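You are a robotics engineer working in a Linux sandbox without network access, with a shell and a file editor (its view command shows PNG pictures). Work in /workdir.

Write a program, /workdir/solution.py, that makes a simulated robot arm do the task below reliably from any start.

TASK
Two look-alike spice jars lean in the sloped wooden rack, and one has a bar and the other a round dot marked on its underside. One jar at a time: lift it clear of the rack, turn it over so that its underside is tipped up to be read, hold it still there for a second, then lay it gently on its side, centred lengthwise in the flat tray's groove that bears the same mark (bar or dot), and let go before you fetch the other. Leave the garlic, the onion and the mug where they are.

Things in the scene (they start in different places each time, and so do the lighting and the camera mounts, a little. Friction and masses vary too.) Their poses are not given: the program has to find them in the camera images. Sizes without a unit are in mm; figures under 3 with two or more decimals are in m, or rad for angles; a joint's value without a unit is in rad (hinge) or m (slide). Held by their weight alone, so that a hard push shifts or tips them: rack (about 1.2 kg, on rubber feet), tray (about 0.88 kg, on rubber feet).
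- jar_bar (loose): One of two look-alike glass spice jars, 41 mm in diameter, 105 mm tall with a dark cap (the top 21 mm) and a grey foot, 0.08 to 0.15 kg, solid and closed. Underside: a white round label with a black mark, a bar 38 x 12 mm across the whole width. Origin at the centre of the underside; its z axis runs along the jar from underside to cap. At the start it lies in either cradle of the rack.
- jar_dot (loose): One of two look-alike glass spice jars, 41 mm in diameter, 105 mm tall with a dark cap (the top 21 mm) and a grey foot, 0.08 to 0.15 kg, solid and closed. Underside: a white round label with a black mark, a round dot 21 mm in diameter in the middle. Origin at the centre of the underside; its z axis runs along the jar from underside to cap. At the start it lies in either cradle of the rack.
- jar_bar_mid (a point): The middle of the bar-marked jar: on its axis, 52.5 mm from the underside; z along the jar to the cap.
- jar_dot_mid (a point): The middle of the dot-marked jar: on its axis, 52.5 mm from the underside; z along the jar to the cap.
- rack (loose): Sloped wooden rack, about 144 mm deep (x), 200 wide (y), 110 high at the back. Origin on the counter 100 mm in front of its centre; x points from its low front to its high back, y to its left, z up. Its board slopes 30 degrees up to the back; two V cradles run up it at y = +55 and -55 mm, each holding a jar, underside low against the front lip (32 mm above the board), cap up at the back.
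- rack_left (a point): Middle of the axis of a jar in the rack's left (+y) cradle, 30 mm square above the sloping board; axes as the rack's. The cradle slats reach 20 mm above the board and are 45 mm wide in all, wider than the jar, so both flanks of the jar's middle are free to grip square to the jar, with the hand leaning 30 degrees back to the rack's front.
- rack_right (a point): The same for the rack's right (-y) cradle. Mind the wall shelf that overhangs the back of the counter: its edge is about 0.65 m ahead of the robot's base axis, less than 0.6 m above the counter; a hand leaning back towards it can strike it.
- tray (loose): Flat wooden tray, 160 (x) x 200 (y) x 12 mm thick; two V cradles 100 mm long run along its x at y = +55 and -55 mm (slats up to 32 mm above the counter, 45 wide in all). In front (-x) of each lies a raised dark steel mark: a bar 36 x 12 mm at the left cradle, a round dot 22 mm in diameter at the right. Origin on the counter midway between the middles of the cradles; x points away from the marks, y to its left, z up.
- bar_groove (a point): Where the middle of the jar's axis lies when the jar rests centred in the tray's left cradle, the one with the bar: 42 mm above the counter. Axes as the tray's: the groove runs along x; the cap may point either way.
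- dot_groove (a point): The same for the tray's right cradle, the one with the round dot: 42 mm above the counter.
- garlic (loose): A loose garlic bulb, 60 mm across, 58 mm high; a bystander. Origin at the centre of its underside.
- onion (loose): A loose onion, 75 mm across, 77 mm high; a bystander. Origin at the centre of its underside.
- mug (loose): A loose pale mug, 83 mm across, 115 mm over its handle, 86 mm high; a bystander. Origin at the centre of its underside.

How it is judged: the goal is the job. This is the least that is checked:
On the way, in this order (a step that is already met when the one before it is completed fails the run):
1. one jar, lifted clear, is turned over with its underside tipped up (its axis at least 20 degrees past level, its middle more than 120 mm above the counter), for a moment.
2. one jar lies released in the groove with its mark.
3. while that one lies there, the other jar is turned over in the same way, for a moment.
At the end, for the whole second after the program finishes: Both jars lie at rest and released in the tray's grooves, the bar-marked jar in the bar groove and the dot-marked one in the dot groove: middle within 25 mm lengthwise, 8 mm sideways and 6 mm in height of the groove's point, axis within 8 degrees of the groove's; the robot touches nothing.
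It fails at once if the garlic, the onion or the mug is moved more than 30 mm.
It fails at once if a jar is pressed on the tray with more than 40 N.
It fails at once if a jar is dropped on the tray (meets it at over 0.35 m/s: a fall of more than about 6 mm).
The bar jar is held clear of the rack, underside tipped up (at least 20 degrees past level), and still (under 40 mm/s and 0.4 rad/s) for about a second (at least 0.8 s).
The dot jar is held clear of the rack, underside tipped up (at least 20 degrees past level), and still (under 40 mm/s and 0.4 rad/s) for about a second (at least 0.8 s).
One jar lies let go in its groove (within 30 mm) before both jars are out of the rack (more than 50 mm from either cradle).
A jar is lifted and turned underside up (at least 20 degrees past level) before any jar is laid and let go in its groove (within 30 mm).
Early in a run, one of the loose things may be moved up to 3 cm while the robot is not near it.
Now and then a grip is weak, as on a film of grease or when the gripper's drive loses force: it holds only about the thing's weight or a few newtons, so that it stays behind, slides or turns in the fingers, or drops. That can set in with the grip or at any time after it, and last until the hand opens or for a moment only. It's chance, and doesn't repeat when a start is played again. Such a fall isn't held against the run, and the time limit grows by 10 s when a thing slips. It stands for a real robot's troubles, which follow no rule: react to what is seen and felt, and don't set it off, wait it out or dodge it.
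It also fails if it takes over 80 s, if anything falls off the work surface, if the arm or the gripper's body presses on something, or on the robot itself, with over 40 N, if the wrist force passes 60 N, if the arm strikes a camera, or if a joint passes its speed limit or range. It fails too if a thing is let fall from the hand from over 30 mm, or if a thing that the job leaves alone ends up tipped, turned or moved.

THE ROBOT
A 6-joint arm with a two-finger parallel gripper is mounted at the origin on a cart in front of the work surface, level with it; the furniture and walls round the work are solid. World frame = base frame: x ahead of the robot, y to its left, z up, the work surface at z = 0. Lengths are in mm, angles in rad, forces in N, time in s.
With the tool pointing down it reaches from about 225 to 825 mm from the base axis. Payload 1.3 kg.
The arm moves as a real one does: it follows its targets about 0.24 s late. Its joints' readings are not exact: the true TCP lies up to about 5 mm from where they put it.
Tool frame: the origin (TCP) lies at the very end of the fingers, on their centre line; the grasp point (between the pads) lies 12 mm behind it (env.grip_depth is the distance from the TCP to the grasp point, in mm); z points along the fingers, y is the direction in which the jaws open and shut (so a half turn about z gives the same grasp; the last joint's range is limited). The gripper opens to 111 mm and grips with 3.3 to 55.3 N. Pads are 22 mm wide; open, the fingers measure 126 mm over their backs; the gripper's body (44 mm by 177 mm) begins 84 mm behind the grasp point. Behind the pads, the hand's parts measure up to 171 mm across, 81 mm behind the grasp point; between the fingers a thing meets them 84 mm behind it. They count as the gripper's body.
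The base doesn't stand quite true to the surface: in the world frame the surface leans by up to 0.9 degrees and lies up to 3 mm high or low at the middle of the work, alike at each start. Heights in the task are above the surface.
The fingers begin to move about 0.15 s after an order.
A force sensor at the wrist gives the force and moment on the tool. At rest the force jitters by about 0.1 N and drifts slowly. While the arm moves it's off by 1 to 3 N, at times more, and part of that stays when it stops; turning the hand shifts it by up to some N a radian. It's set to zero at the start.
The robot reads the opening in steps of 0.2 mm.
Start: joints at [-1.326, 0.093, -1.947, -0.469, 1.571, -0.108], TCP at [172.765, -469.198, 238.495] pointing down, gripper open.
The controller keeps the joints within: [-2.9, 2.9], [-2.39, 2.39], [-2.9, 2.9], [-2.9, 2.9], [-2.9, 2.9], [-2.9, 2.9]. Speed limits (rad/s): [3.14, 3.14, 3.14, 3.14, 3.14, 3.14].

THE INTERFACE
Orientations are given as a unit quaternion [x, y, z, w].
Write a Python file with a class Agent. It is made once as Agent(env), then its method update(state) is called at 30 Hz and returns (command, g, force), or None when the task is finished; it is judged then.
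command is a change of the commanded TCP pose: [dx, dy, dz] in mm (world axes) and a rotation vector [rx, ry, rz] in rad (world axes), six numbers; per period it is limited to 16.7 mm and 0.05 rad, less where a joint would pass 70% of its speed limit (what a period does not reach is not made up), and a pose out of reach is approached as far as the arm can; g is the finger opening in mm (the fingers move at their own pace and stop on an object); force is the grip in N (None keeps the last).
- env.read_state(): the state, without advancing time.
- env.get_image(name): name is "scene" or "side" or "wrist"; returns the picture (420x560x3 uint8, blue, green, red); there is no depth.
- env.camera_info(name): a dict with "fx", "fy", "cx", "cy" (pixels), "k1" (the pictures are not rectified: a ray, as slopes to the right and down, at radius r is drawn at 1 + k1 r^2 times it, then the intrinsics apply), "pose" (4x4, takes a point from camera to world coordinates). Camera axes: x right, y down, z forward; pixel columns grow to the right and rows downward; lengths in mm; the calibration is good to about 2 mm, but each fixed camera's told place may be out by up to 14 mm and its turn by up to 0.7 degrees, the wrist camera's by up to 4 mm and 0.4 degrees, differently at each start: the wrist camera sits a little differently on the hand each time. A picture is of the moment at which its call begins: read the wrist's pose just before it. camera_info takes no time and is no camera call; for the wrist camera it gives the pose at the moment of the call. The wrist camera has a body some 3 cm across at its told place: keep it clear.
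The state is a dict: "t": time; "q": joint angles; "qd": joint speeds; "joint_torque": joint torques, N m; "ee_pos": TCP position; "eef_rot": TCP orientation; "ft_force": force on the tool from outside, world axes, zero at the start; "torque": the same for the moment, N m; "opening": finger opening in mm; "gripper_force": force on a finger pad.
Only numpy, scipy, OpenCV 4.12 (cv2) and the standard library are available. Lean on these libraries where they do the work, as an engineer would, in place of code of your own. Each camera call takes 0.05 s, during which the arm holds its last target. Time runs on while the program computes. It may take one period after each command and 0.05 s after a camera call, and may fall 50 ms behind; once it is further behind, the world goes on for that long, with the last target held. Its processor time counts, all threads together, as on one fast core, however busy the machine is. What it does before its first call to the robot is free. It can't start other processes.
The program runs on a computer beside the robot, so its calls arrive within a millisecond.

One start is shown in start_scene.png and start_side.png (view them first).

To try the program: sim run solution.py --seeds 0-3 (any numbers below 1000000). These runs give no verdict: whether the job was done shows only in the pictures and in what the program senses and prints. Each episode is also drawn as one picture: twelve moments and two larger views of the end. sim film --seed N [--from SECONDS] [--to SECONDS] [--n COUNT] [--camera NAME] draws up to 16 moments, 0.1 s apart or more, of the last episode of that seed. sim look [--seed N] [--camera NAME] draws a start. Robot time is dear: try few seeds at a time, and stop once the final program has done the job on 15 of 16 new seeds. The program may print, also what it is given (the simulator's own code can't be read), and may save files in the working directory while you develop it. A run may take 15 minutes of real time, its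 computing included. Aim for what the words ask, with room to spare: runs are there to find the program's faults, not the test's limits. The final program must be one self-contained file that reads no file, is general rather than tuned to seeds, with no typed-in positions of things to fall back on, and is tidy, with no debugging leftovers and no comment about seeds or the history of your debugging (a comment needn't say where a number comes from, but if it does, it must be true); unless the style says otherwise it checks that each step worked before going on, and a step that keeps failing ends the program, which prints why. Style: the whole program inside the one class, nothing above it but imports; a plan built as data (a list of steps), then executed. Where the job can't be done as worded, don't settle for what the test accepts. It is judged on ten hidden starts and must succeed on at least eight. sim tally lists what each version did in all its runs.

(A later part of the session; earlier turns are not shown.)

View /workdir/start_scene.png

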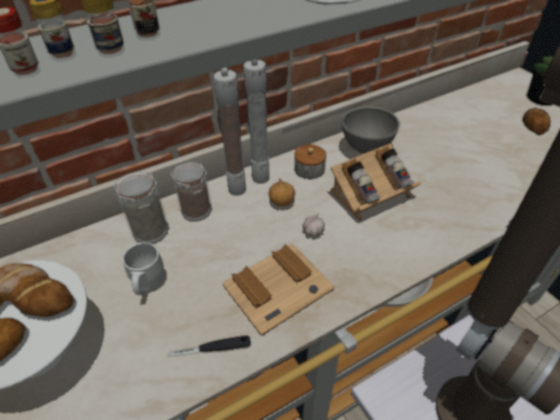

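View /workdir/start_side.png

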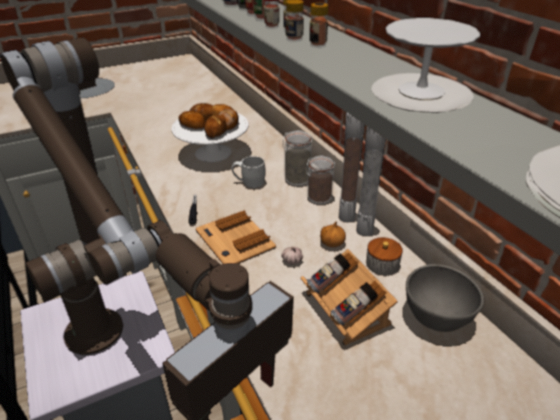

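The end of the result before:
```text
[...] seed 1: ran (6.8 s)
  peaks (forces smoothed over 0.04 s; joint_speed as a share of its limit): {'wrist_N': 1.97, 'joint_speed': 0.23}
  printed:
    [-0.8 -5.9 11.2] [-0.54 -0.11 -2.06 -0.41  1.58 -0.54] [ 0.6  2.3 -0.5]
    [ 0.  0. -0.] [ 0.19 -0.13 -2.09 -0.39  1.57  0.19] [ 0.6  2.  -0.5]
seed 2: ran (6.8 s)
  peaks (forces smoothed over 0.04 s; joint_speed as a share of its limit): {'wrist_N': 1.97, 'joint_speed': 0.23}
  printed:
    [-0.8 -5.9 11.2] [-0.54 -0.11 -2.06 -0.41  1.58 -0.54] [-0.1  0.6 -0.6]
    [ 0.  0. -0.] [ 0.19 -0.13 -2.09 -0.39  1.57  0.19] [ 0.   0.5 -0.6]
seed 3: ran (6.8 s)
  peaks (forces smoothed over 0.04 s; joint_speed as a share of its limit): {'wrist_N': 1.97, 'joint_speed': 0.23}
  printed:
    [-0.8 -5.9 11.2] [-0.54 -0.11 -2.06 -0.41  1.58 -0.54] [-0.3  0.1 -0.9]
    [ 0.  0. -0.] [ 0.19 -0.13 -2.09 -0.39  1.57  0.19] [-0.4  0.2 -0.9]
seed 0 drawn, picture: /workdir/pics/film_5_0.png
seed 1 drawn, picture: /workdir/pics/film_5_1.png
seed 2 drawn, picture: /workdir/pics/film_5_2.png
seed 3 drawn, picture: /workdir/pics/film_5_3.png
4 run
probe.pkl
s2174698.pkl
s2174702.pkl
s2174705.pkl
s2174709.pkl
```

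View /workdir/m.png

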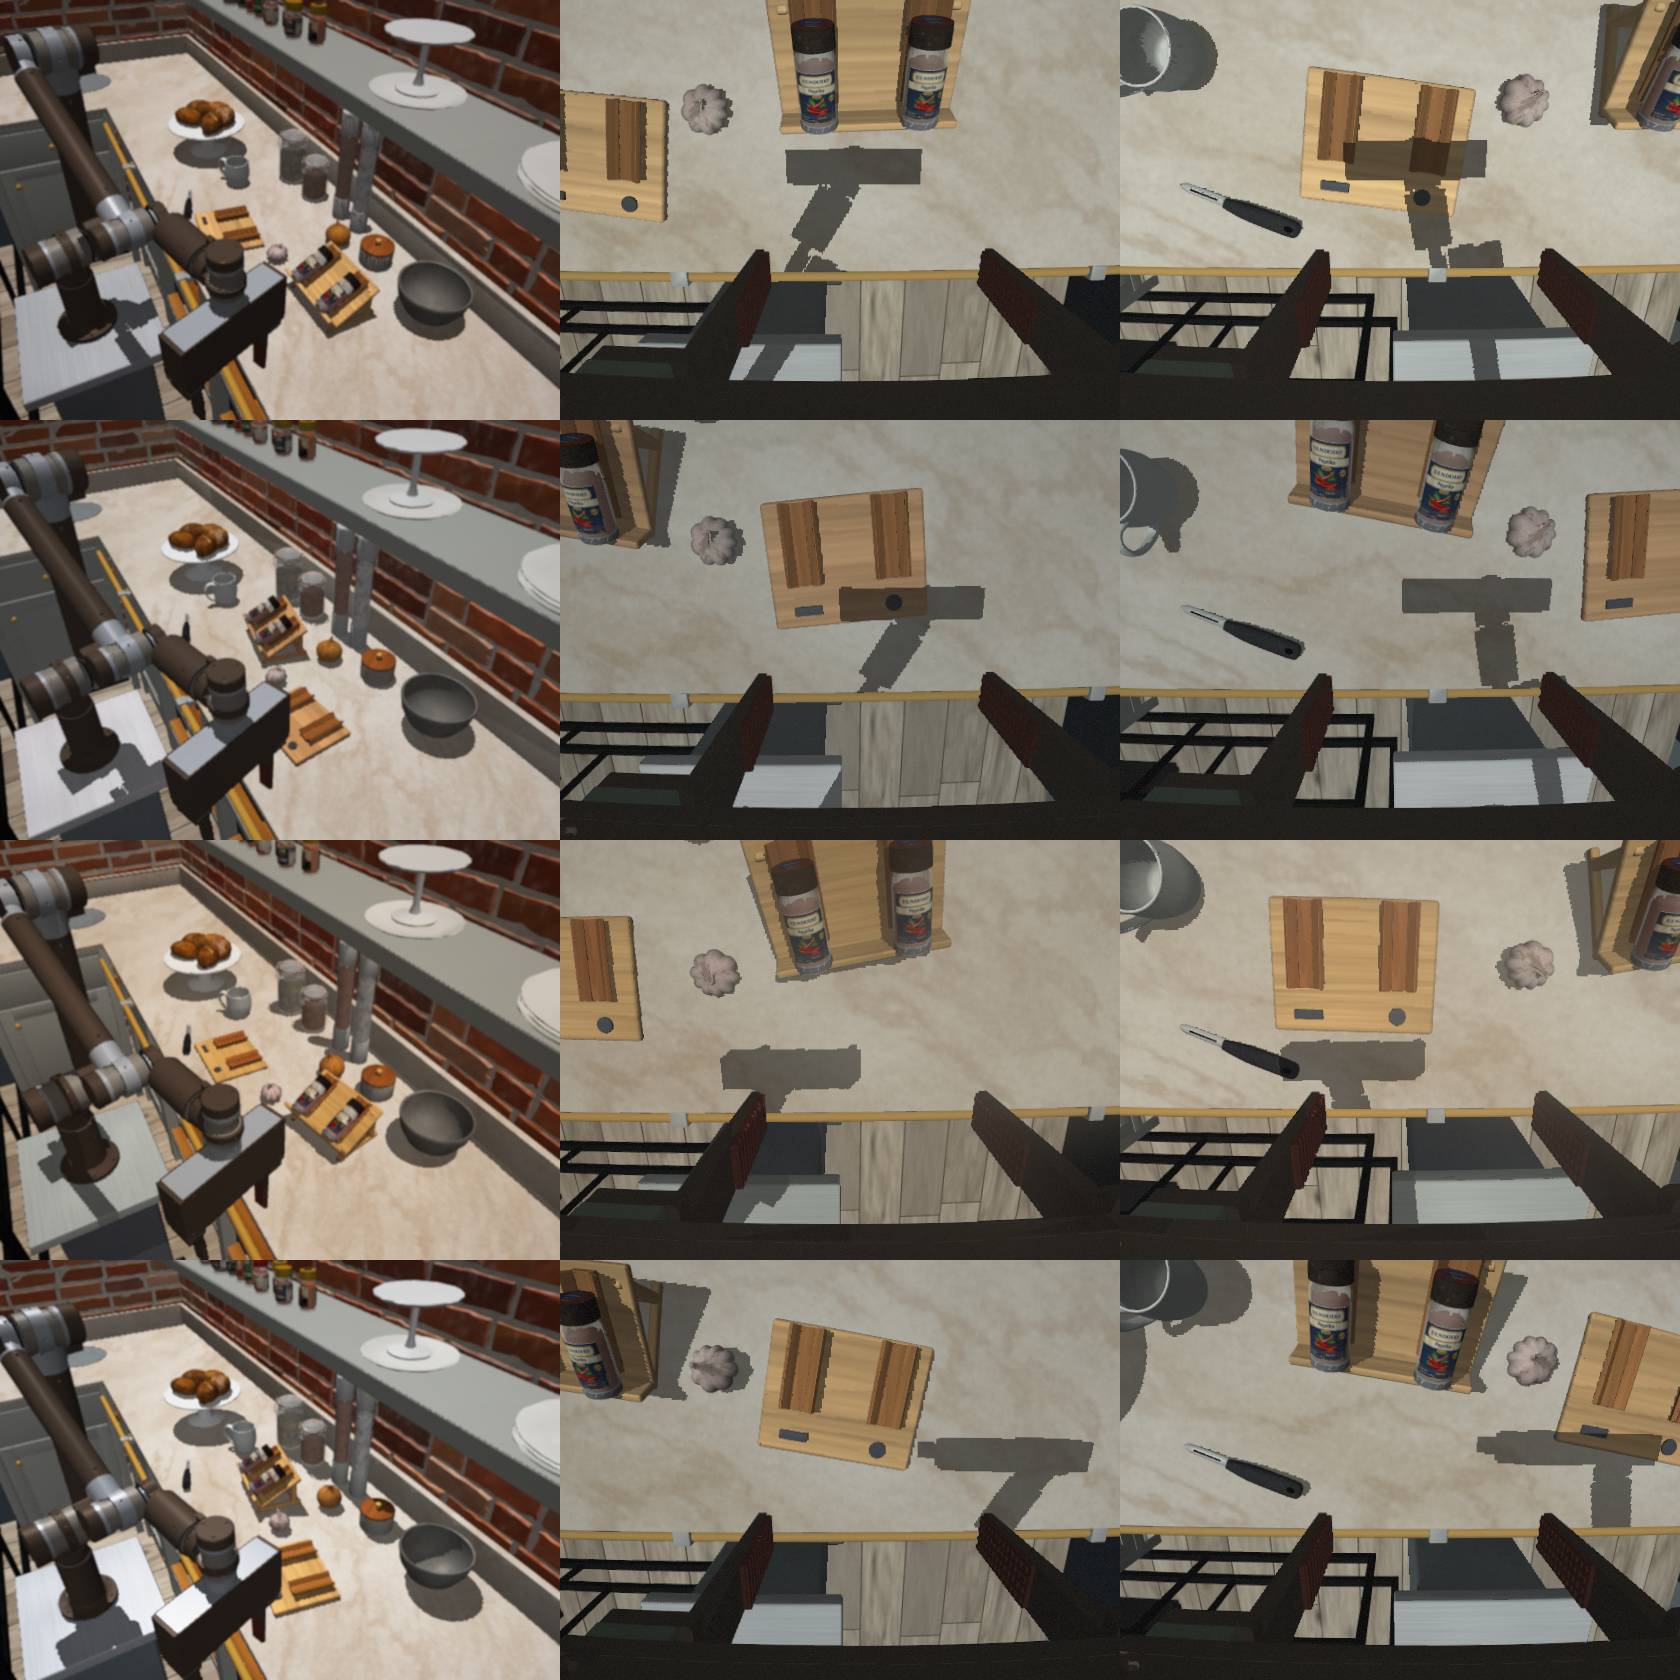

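```bash
cd /workdir; cat > u.py <<'E'
import pickle,glob,cv2,numpy as np
from scipy.spatial.transform import Rotation as R
np.set_printoptions(precision=2,suppress=True,linewidth=150)
def proj(i,P):
    T=np.array(i['pose']);c=(P-T[:3,3])@T[:3,:3];x=c[...,:2]/c[...,2:];x=x*(1+i['k1']*(x**2).sum(-1,keepdims=True))
    return x*[i['fx'],i['fy']]+[i['cx'],i['cy']]
def back(i,uv,z):
    T=np.array(i['pose']);d=(np.array(uv,float)-[i['cx'],i['cy']])/[i['fx'],i['fy']];x=d
    for _ in range(8):x=d/(1+i['k1']*(x**2).sum(-1,keepdims=True))
    r=np.concatenate([x,np.ones_like(x[...,:1])],-1)@T[:3,:3].T
    return T[:3,3]+r*((z-T[2,3])/r[...,2:])
def ortho(im,i,z,x0=750,x1=200,y0=450,y1=-450,s=1.):
    X,Y=np.meshgrid(np.arange(x0,x1,-s),np.arange(y0,y1,-s),indexing='ij')
    uv=proj(i,np.stack([X,Y,X*0+z],-1)).astype('f4')
    return cv2.remap(im,uv,None,cv2.INTER_LINEAR)
E
python3 -c "
from u import *
S=[pickle.load(open(f,'rb')) for f in sorted(glob.glob('d/s*.pkl'))]
s=S[2]
o=[ortho(x[1],x[2],12) for x in s]
for a in o:
    for k in range(50,900,100): cv2.line(a,(k,0),(k,550),(0,255,0),1); cv2.line(a,(0,k),(900,k),(0,255,0),1)
cv2.imwrite('m.png',np.vstack([np.hstack(o[:2]),np.hstack(o[2:])]))
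cv2.imwrite('m2.png',np.hstack([cv2.resize(S[2][3][1][30:230,130:340],None,fx=4,fy=4,interpolation=cv2.INTER_CUBIC),cv2.resize(S[0][2][1][0:200,190:430],None,fx=4,fy=4,interpolation=cv2.INTER_CUBIC)]))
for s in S:
    st=s[2][3];T=np.eye(4);T[:3,:3]=R.from_quat(st['eef_rot']).as_matrix();T[:3,3]=st['ee_pos'];print((np.linalg.inv(T)@s[2][2]['pose'])[:3].ravel(),s[2][2]['fx'],s[2][2]['cx'],s[2][2]['cy'],s[2][2]['k1'],s[0][2]['pose'][:3,3],s[1][2]['pose'][:3,3])
"
```

View /workdir/m.png

View /workdir/m2.png

```text
[   0.     -0.96   -0.28   79.7     1.      0.     -0.    -19.44    0.     -0.28    0.96 -164.9 ] 337.5619773057342 278.40077328319313 209.92441965197102 -0.07137542623641714 [-100.56  436.64  797.44] [  41.08 -852.93  849.44]
[   0.     -0.96   -0.28   79.7     1.      0.     -0.    -19.44    0.     -0.28    0.96 -164.9 ] 337.5619773057342 278.40077328319313 209.92441965197102 -0.07137542623641714 [-105.47  417.04  791.83] [  41.7  -857.99  830.65]
[   0.     -0.96   -0.28   79.7     1.      0.     -0.    -19.44    0.     -0.28    0.96 -164.9 ] 337.5619773057342 278.40077328319313 209.92441965197102 -0.07137542623641714 [-85.83 437.78 786.99] [  59.44 -853.94  854.89]
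[   0.     -0.96   -0.28   79.7     1.      0.     -0.    -19.44    0.     -0.28    0.96 -164.9 ] 337.5619773057342 278.40077328319313 209.92441965197102 -0.07137542623641714 [-112.7   423.18  792.5 ] [  66.74 -854.05  851.42]
```

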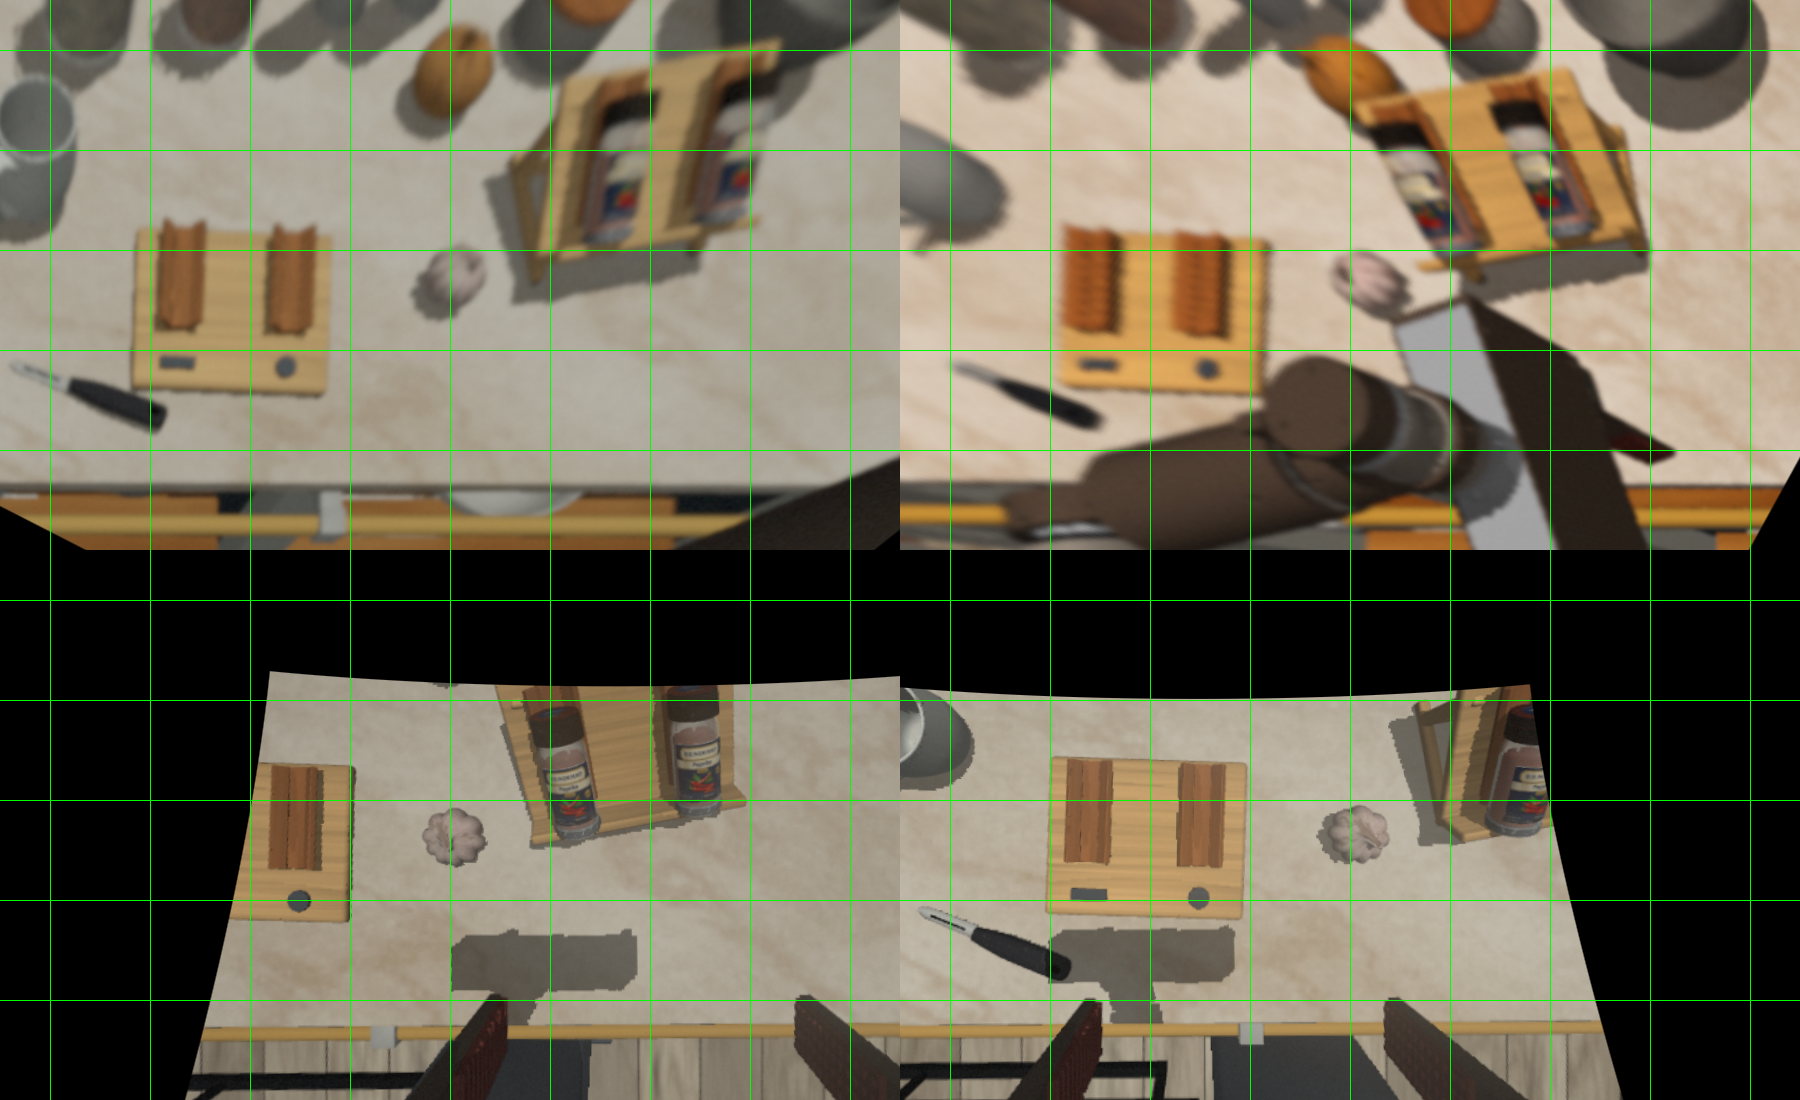

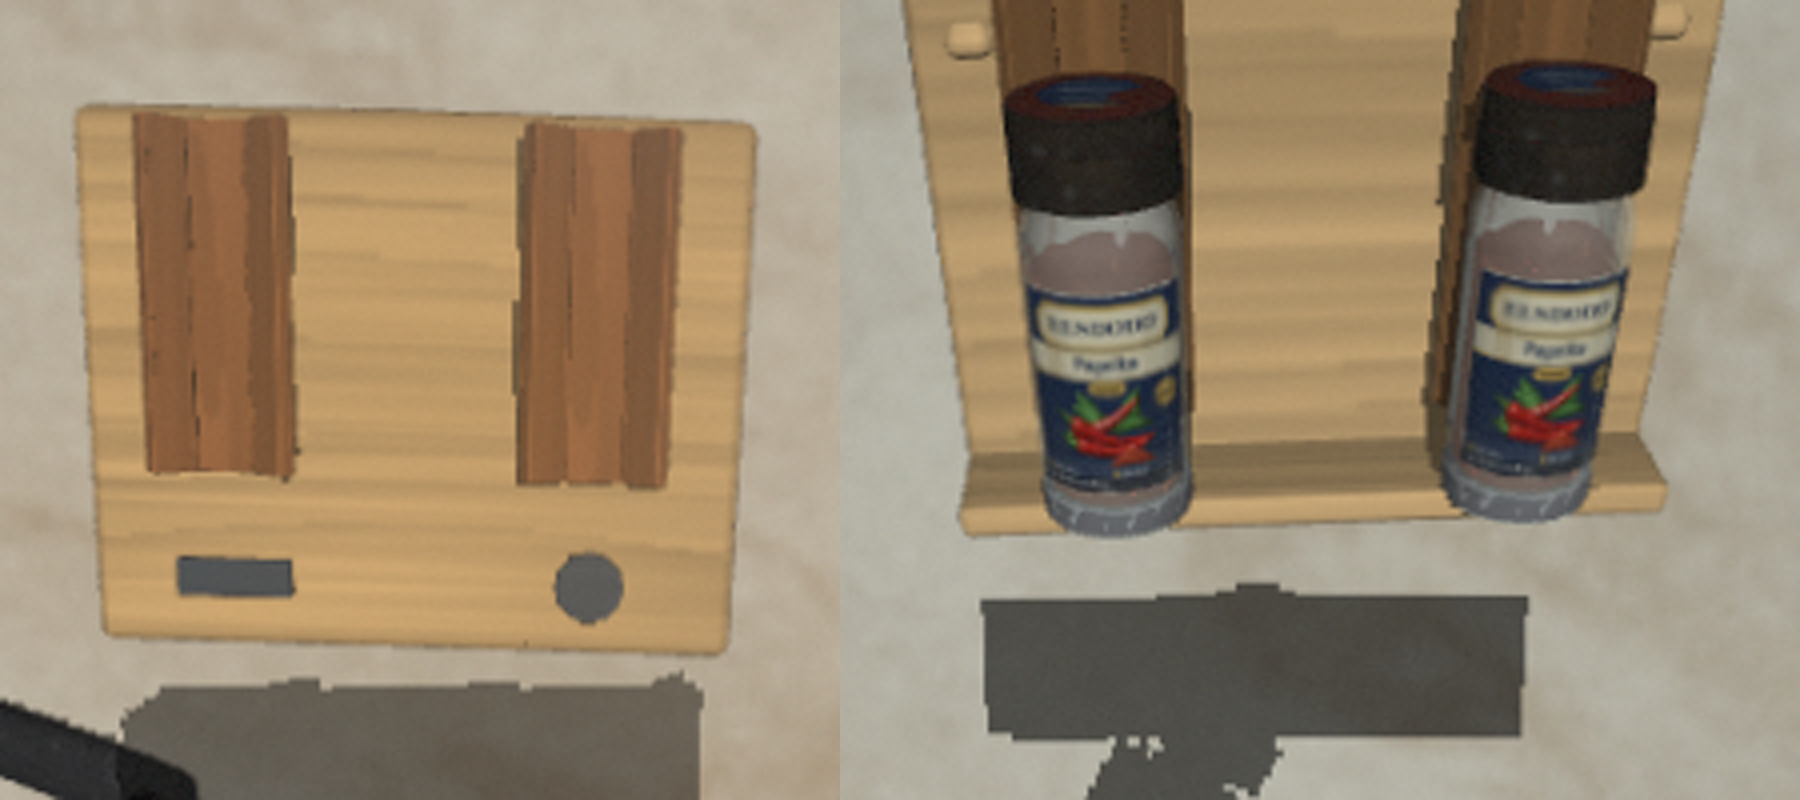

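```bash
cd /workdir; python3 -c "
from u import *
S=[pickle.load(open(f,'rb')) for f in sorted(glob.glob('d/s*.pkl'))]
rows=[]
for s in S[:3]:
  r=[]
  for k in (0,2):
    im=s[k][1].astype('f4')+8
    c=np.log(im[...,2]/im[...,0]); v=im.max(2)
    g=ortho(c,s[k][2],0,560,280,300,-300,4);gv=ortho(v,s[k][2],0,560,280,300,-300,4)
    print(k,np.percentile(g,[5,25,50,75,90,98]),np.percentile(gv,[1,5,25,50,75,95]))
    r+=[cv2.applyColorMap(np.clip((c-np.median(g)+.4)*200,0,255).astype('u1'),cv2.COLORMAP_TURBO),cv2.applyColorMap(np.clip(v/np.median(gv)*200,0,255).astype('u1'),cv2.COLORMAP_TURBO)]
  rows.append(np.hstack(r))
cv2.imwrite('m.png',np.vstack(rows))
s=S[2]
cv2.imwrite('m2.png',np.hstack([cv2.resize(s[0][1][120:260,310:470],None,fx=5,fy=5,interpolation=cv2.INTER_CUBIC),cv2.resize(s[1][1][200:340,260:420],None,fx=5,fy=5,interpolation=cv2.INTER_CUBIC)]))
"
```

View /workdir/m.png

```text
0 [0.05 0.07 0.09 0.27 0.44 0.76] [ 76.22  83.98 161.19 168.94 172.18 177.63]
2 [0.   0.08 0.11 0.19 0.49 0.69] [  0.     0.    90.74 176.85 184.96 192.33]
0 [0.05 0.07 0.1  0.17 0.42 0.61] [ 97.53 104.47 165.08 171.54 175.05 178.8 ]
2 [0.   0.06 0.09 0.17 0.47 0.69] [  0.     0.    87.59 153.25 159.99 165.86]
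0 [0.09 0.11 0.14 0.22 0.52 0.84] [ 88.75 104.46 171.2  179.52 183.25 186.34]
2 [0.   0.13 0.16 0.21 0.55 0.78] [  0.     0.   110.02 171.36 179.19 184.58]
```

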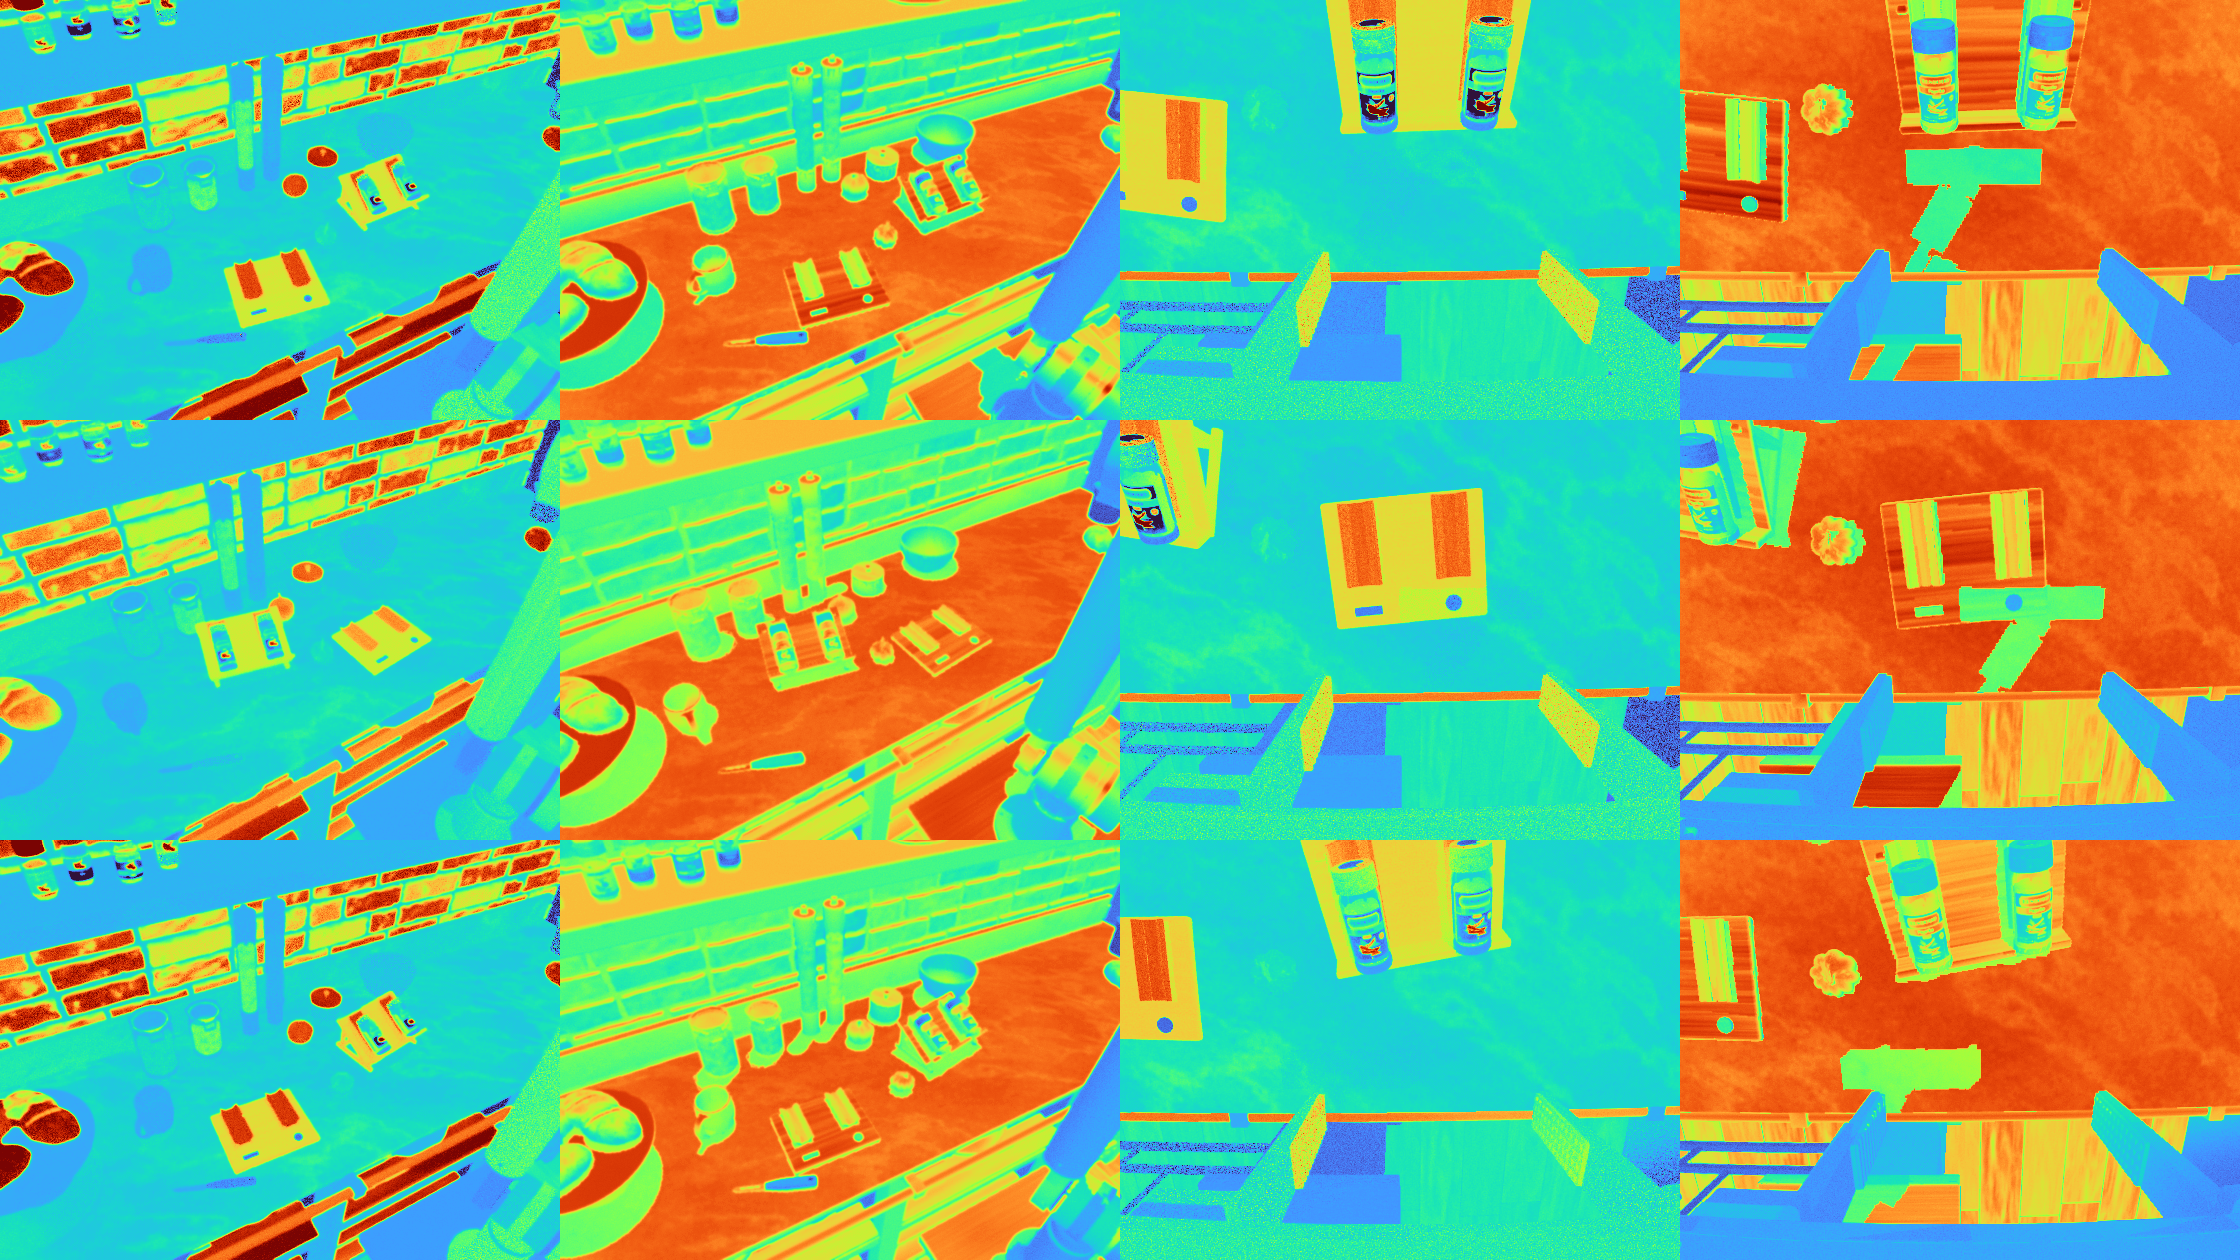

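```bash
cd /workdir; cat > v.py <<'E'
from u import *
from scipy.optimize import differential_evolution as de
from scipy.ndimage import map_coordinates
import time
def mk(shot):
    im=cv2.GaussianBlur(shot[1].astype('f4'),(0,0),.6)+8
    v=dict(shot[2]);v['pose']=np.array(v['pose']);v['img']=shot[1]
    v['f']=np.dstack([np.log(im[...,2]/im[...,0]),np.log(im.max(2)/np.percentile(im.max(2),80)),np.log(im[...,2]/im[...,1])])
    return v
def samp(v,P):
    uv=proj(v,P).astype('f4');return cv2.remap(v['f'],uv,None,cv2.INTER_LINEAR,borderMode=cv2.BORDER_REPLICATE)
def opt(f,c,h,n=30,pop=25):
    c=np.array(c,float);h=np.array(h,float)
    r=de(lambda x:-f(x.T),list(zip(c-h,c+h)),vectorized=True,updating='deferred',popsize=pop,maxiter=n,tol=0,polish=False,seed=0,x0=c,mutation=(.4,.8),recombination=.9)
    return r.x,-r.fun
def place(x,P):
    c,s=np.cos(x[:,3:4]),np.sin(x[:,3:4])
    return np.stack([x[:,0:1]+c*P[:,0]-s*P[:,1],x[:,1:2]+s*P[:,0]+c*P[:,1],x[:,2:3]+P[:,2]],-1)
def jarpts(v,m,a,d,rc=20.5,rb=20.5,tc=31.5):
    w=v['pose'][:3,3]-m;al=(w*a).sum(1,keepdims=True);n=w-al*a;D=np.linalg.norm(n,axis=1,keepdims=True);n=n/D;s=np.cross(a,n)
    p0=np.arccos(np.minimum(20.5/D,1));arc=np.linspace(-1.1,1.1,7)[None]
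    def P(t,ph,r):
        t,ph,r=[x[...,None] for x in np.broadcast_arrays(t+0*D,ph,r)]
        return m[:,None]+t*a[:,None]+r*(np.cos(ph)*n[:,None]+np.sin(ph)*s[:,None])
    tcap=np.repeat(np.linspace(35,49,4),2);tb=np.repeat(np.linspace(-47,20,9),2)
    o=[]
    for e in (-d,d):
        o.append(np.concatenate([P(tcap,p0*np.tile([1,-1],4),rc+e),P(tc-e,arc,rc),P(52.5+e,arc+np.pi*(al>52.5),rc+e*.5),P(tb,p0*np.tile([1,-1],9),rb+e),P(-52.5-e,arc+np.pi*(al<-52.5),rb+e*.5)],1))
    return o
def jarscore(v,m,a,ds=(.8,2.5),**k):
    S=0
    for d in ds:
        i,o=jarpts(v,m,a,d,**k);fi,fo=samp(v,i),samp(v,o);df=fo-fi
        cap=np.tanh(df[:,:22,1]/.5)*np.clip((-fi[:,:22,1]-.6)/.4,0,1)
        body=np.tanh(np.sqrt((df[:,22:,0]/.25)**2+(df[:,22:,1]/.6)**2))
        S=S+.55*cap.mean(1)+.45*body.mean(1)
    return S/len(ds)
def axis(yaw,p): return np.stack([np.cos(yaw)*np.cos(p),np.sin(yaw)*np.cos(p),np.sin(p)+0*yaw],-1)
def draw(v,P,k=4,im=None):
    if im is None: im=cv2.resize(v['img'],None,fx=k,fy=k,interpolation=cv2.INTER_CUBIC)
    for p in proj(v,P).reshape(-1,2): cv2.circle(im,tuple(np.int32((p+.5)*k)),2,(0,255,0),-1)
    return im
E
cat > t1.py <<'E'
from v import *
S=[pickle.load(open(f,'rb')) for f in sorted(glob.glob('d/s*.pkl'))]
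out=[]
for si,k,uvs in [(0,2,[(255,80),(368,76)]),(2,2,[(243,68),(352,52)]),(3,3,[(210,55),(325,68)])]:
    v=mk(S[si][k]);im=None;M=[]
    for uv in uvs:
        m=back(v,uv,75);t=time.process_time()
        x,s=opt(lambda x:jarscore(v,x[:,:3],axis(x[:,3],x[:,4]),rc=x[:,5:6],rb=x[:,6:7],tc=x[:,7:8]),[*m,0,.52,20.5,20,31.5],[20,20,25,.4,.001,1.5,1.5,3],150,15)
        print(x,s,time.process_time()-t);M.append(x[:3])
        im=draw(v,jarpts(v,x[None,:3],axis(x[3:4],x[4:5]),0,*x[5:])[0],im=im)
    print(np.linalg.norm(M[0]-M[1]));out.append(im[:600,600:1700])
# pads
for s in S:
    v=mk(s[2]);m=((v['f'][...,2]>.3)&(v['f'][...,1]<-.6)).astype('u1');m[:240]=0
    out.append(None)
out=[o for o in out if o is not None]
out.append(cv2.resize(np.clip(S[2][2][1][230:370,150:500]*2.,0,255).astype('u1'),(1100,440),interpolation=cv2.INTER_CUBIC))
cv2.imwrite('m.png',np.vstack(out))
E
python3 t1.py
```

View /workdir/m.png

```text
[ 517.94 -135.27   77.56    0.03    0.52   19.89   19.95   31.79] 0.880098283290863 0.7896252769999998
[ 522.1  -246.14   74.36    0.03    0.52   20.11   20.5    32.19] 0.8704826831817627 0.5916017709999999
110.99441825277724
[ 517.67 -122.62   75.34    0.17    0.52   20.24   20.15   32.79] 0.6722416281700134 0.4637200149999998
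[ 538.44 -231.88   73.5     0.18    0.52   20.04   20.51   32.37] 0.610977053642273 0.50926633
111.22903516175695
[535.83 216.26  71.23  -0.16   0.52  20.4   20.71  33.02] 0.7349373698234558 0.6099841039999996
[523.63 101.9   51.59  -0.15   0.52  21.6   21.44  30.48] 0.8173844814300537 0.6439955449999992
116.66940848151886
```

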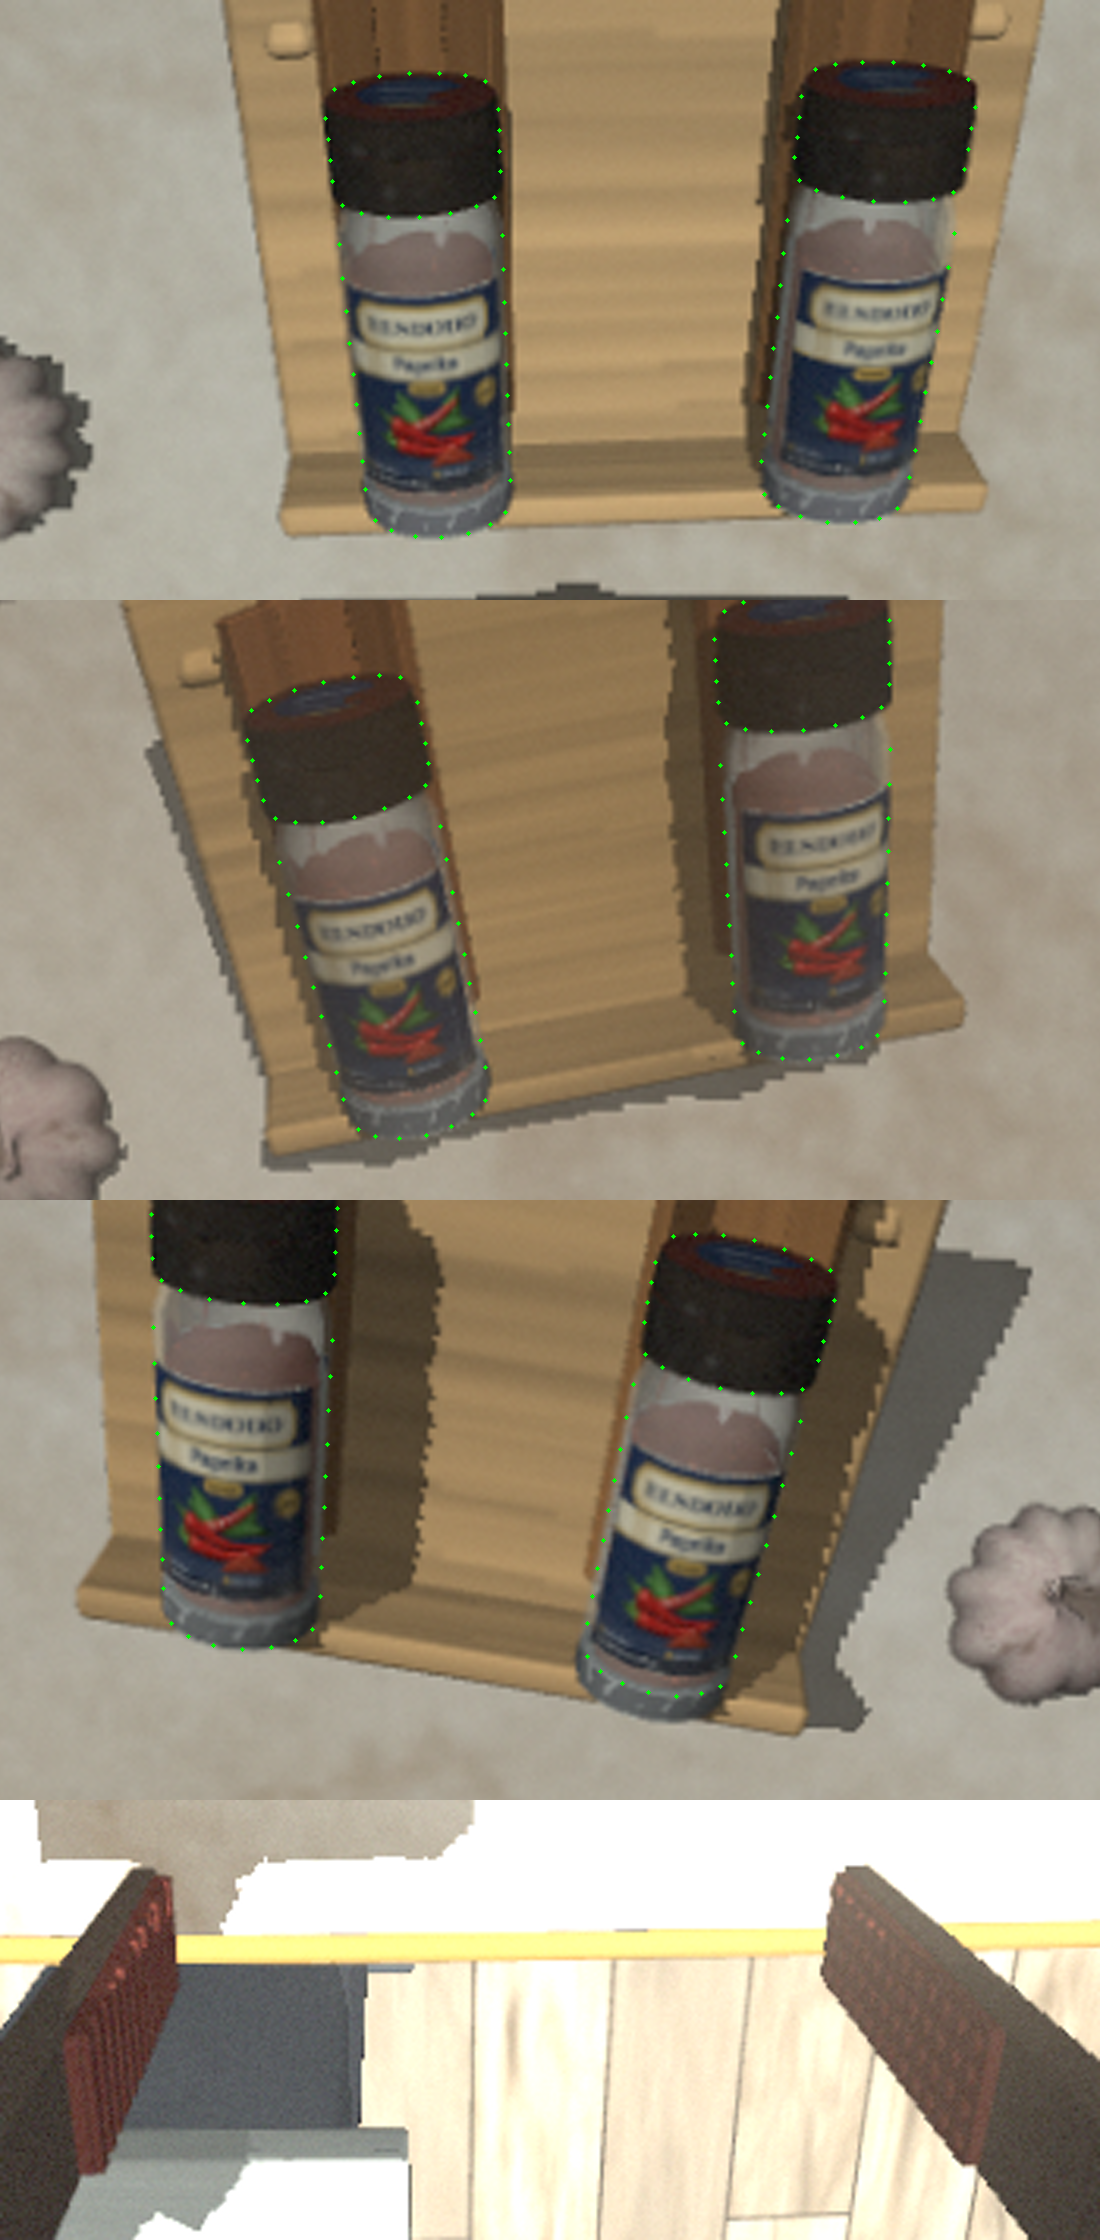

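```bash
cd /workdir; cat > t2.py <<'E'
from v import *
S=[pickle.load(open(f,'rb')) for f in sorted(glob.glob('d/s*.pkl'))]
def padpts(x,d):
    # x: dx dy dz L th hw
    o=[]
    u=np.linspace(.15,.85,6)[None]
    L,th,hw=x[:,3:4],x[:,4:5],x[:,5:6]
    for e in (-d,d):
        P=[]
        for sg in (1,-1):
            for a in [(-hw-e,55.55+0*u,-L*u),(hw*(2*u-1),55.55,e),(hw,55.55+th+e*.5,-L*u),(hw*(2*u-1),55.55,-L-e)]:
                p=np.stack(np.broadcast_arrays(*a,L)[:3],-1)*[1,sg,1];P.append(p)
        o.append(np.concatenate(P,1)+x[:,None,:3])
    return o
out=[]
for s in S:
  for k in (2,3):
    v=mk(s[k]);st=s[k][3];T=np.eye(4);T[:3,:3]=R.from_quat(st['eef_rot']).as_matrix();T[:3,3]=st['ee_pos'];v['pose']=np.linalg.inv(T)@v['pose']
    def f(x):
        r=0
        for d in (.6,2):
            i,o=padpts(x,d);r=r+np.tanh((samp(v,i)-samp(v,o))[...,2]/.3).mean(1)
        return r/2
    x,sc=opt(f,[0,0,0,45,2,11],[6,6,6,15,2,2],120,15);print(x,sc)
  out.append(draw(v,padpts(x[None],0)[0])[960:1440,600:2000])
cv2.imwrite('m.png',np.clip(np.vstack(out)*1.7,0,255).astype('u1'))
def traypts(x,d,C):
    o=[];u=np.linspace(-.9,.9,12);c=np.linspace(0,2*np.pi,10,endpoint=False)
    for e in (-d,d):
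        P=[np.c_[80*u-25,u*0+100+e,u*0+12],np.c_[80*u-25,u*0-100-e,u*0+12],np.c_[u*0-105-e,100*u,u*0+12],np.c_[u*0+55+e,100*u,u*0+12]]
        o.append(place(x,np.vstack(P)))
    return o
for si,k,uv in [(0,3,(265,120)),(1,2,(282,115)),(2,3,(232,105)),(3,2,(285,115))]:
    v=mk(S[si][k]);m=back(v,uv,12)
    def f(x):
        r=0
        for d in (1,4):
            i,o=traypts(x,d,0);r=r+np.tanh((samp(v,i)-samp(v,o))[...,0]/.4).mean(1)
        return r/2
    x,sc=opt(f,[*m[:2],0,0],[25,25,15,.4],80);print(x,sc)
    for z in (14,32):
        X,Y=np.meshgrid(np.arange(70,-120,-.25),np.arange(110,-110,-.25),indexing='ij')
        P=place(x[None],np.stack([X,Y,X*0+z],-1).reshape(-1,3)).reshape(*X.shape,3)
        F=samp(v,P)
        if z==14:
            m=((F[...,0]<.2)&(X<-60)&(X>-100)&(abs(Y)<90));print(' marks',[(X[m&(Y*s>0)].mean().round(1),Y[m&(Y*s>0)].mean().round(1)) for s in (1,-1)])
        else:
            m=F[...,0]>.62;print(' slats',[(np.percentile(X[m&(Y*s>0)],[1,99]),np.percentile(Y[m&(Y*s>0)],[1,99])) for s in (1,-1)])
E
python3 t2.py
```

View /workdir/m.png

```text
[ 0.59 -0.01 -4.31 52.89  3.01  9.73] 0.5088823437690735
[ 0.37  0.01 -4.52 52.6   3.32  9.49] 0.5033453702926636
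[-0.21  0.75 -3.63 53.64  0.99 10.71] 0.49359065294265747
[-1.54  1.03 -3.62 53.15  2.68  9.8 ] 0.5213512182235718
[-1.07 -3.64 -0.79 57.08  0.54 12.48] 0.3664607107639313
[ 0.31 -3.23 -2.68 54.82  0.99 10.65] 0.37753939628601074
[-2.81  0.47 -2.44 52.88  3.36  9.34] 0.5462855696678162
[-1.68  0.46 -2.49 52.58  1.56 10.34] 0.5125830173492432
[465.29 164.09  -6.68  -0.13] 0.6238920092582703
 marks [(np.float64(-84.0), np.float64(55.9)), (np.float64(-84.0), np.float64(-55.5))]
 slats [(array([-46.75,  48.33]), array([34.  , 75.25])), (array([-9.75, 48.5 ]), array([-75.75, -34.5 ]))]
[ 476.98 -165.76   -9.8     0.1 ] 0.6641588807106018
 marks [(np.float64(-84.2), np.float64(55.4)), (np.float64(-84.0), np.float64(-56.2))]
 slats [(array([-47.5,  48. ]), array([34.  , 75.25])), (array([-47.5 ,  47.75]), array([-75.75, -35.  ]))]
[487.   204.28  -7.92  -0.03] 0.6355113983154297
 marks [(np.float64(-84.1), np.float64(56.2)), (np.float64(-84.0), np.float64(-55.4))]
 slats [(array([-48.5,  47.5]), array([33. , 75.5])), (array([-48.5 ,  46.25]), array([-76.5, -34.5]))]
[ 480.76 -168.26  -10.93   -0.18] 0.7073962688446045
 marks [(np.float64(-83.9), np.float64(55.5)), (np.float64(-83.8), np.float64(-55.9))]
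 slats [(array([-48.25,  48.25]), array([34.5 , 76.25])), (array([-48.25,  48.25]), array([-75.5, -33.5]))]
```

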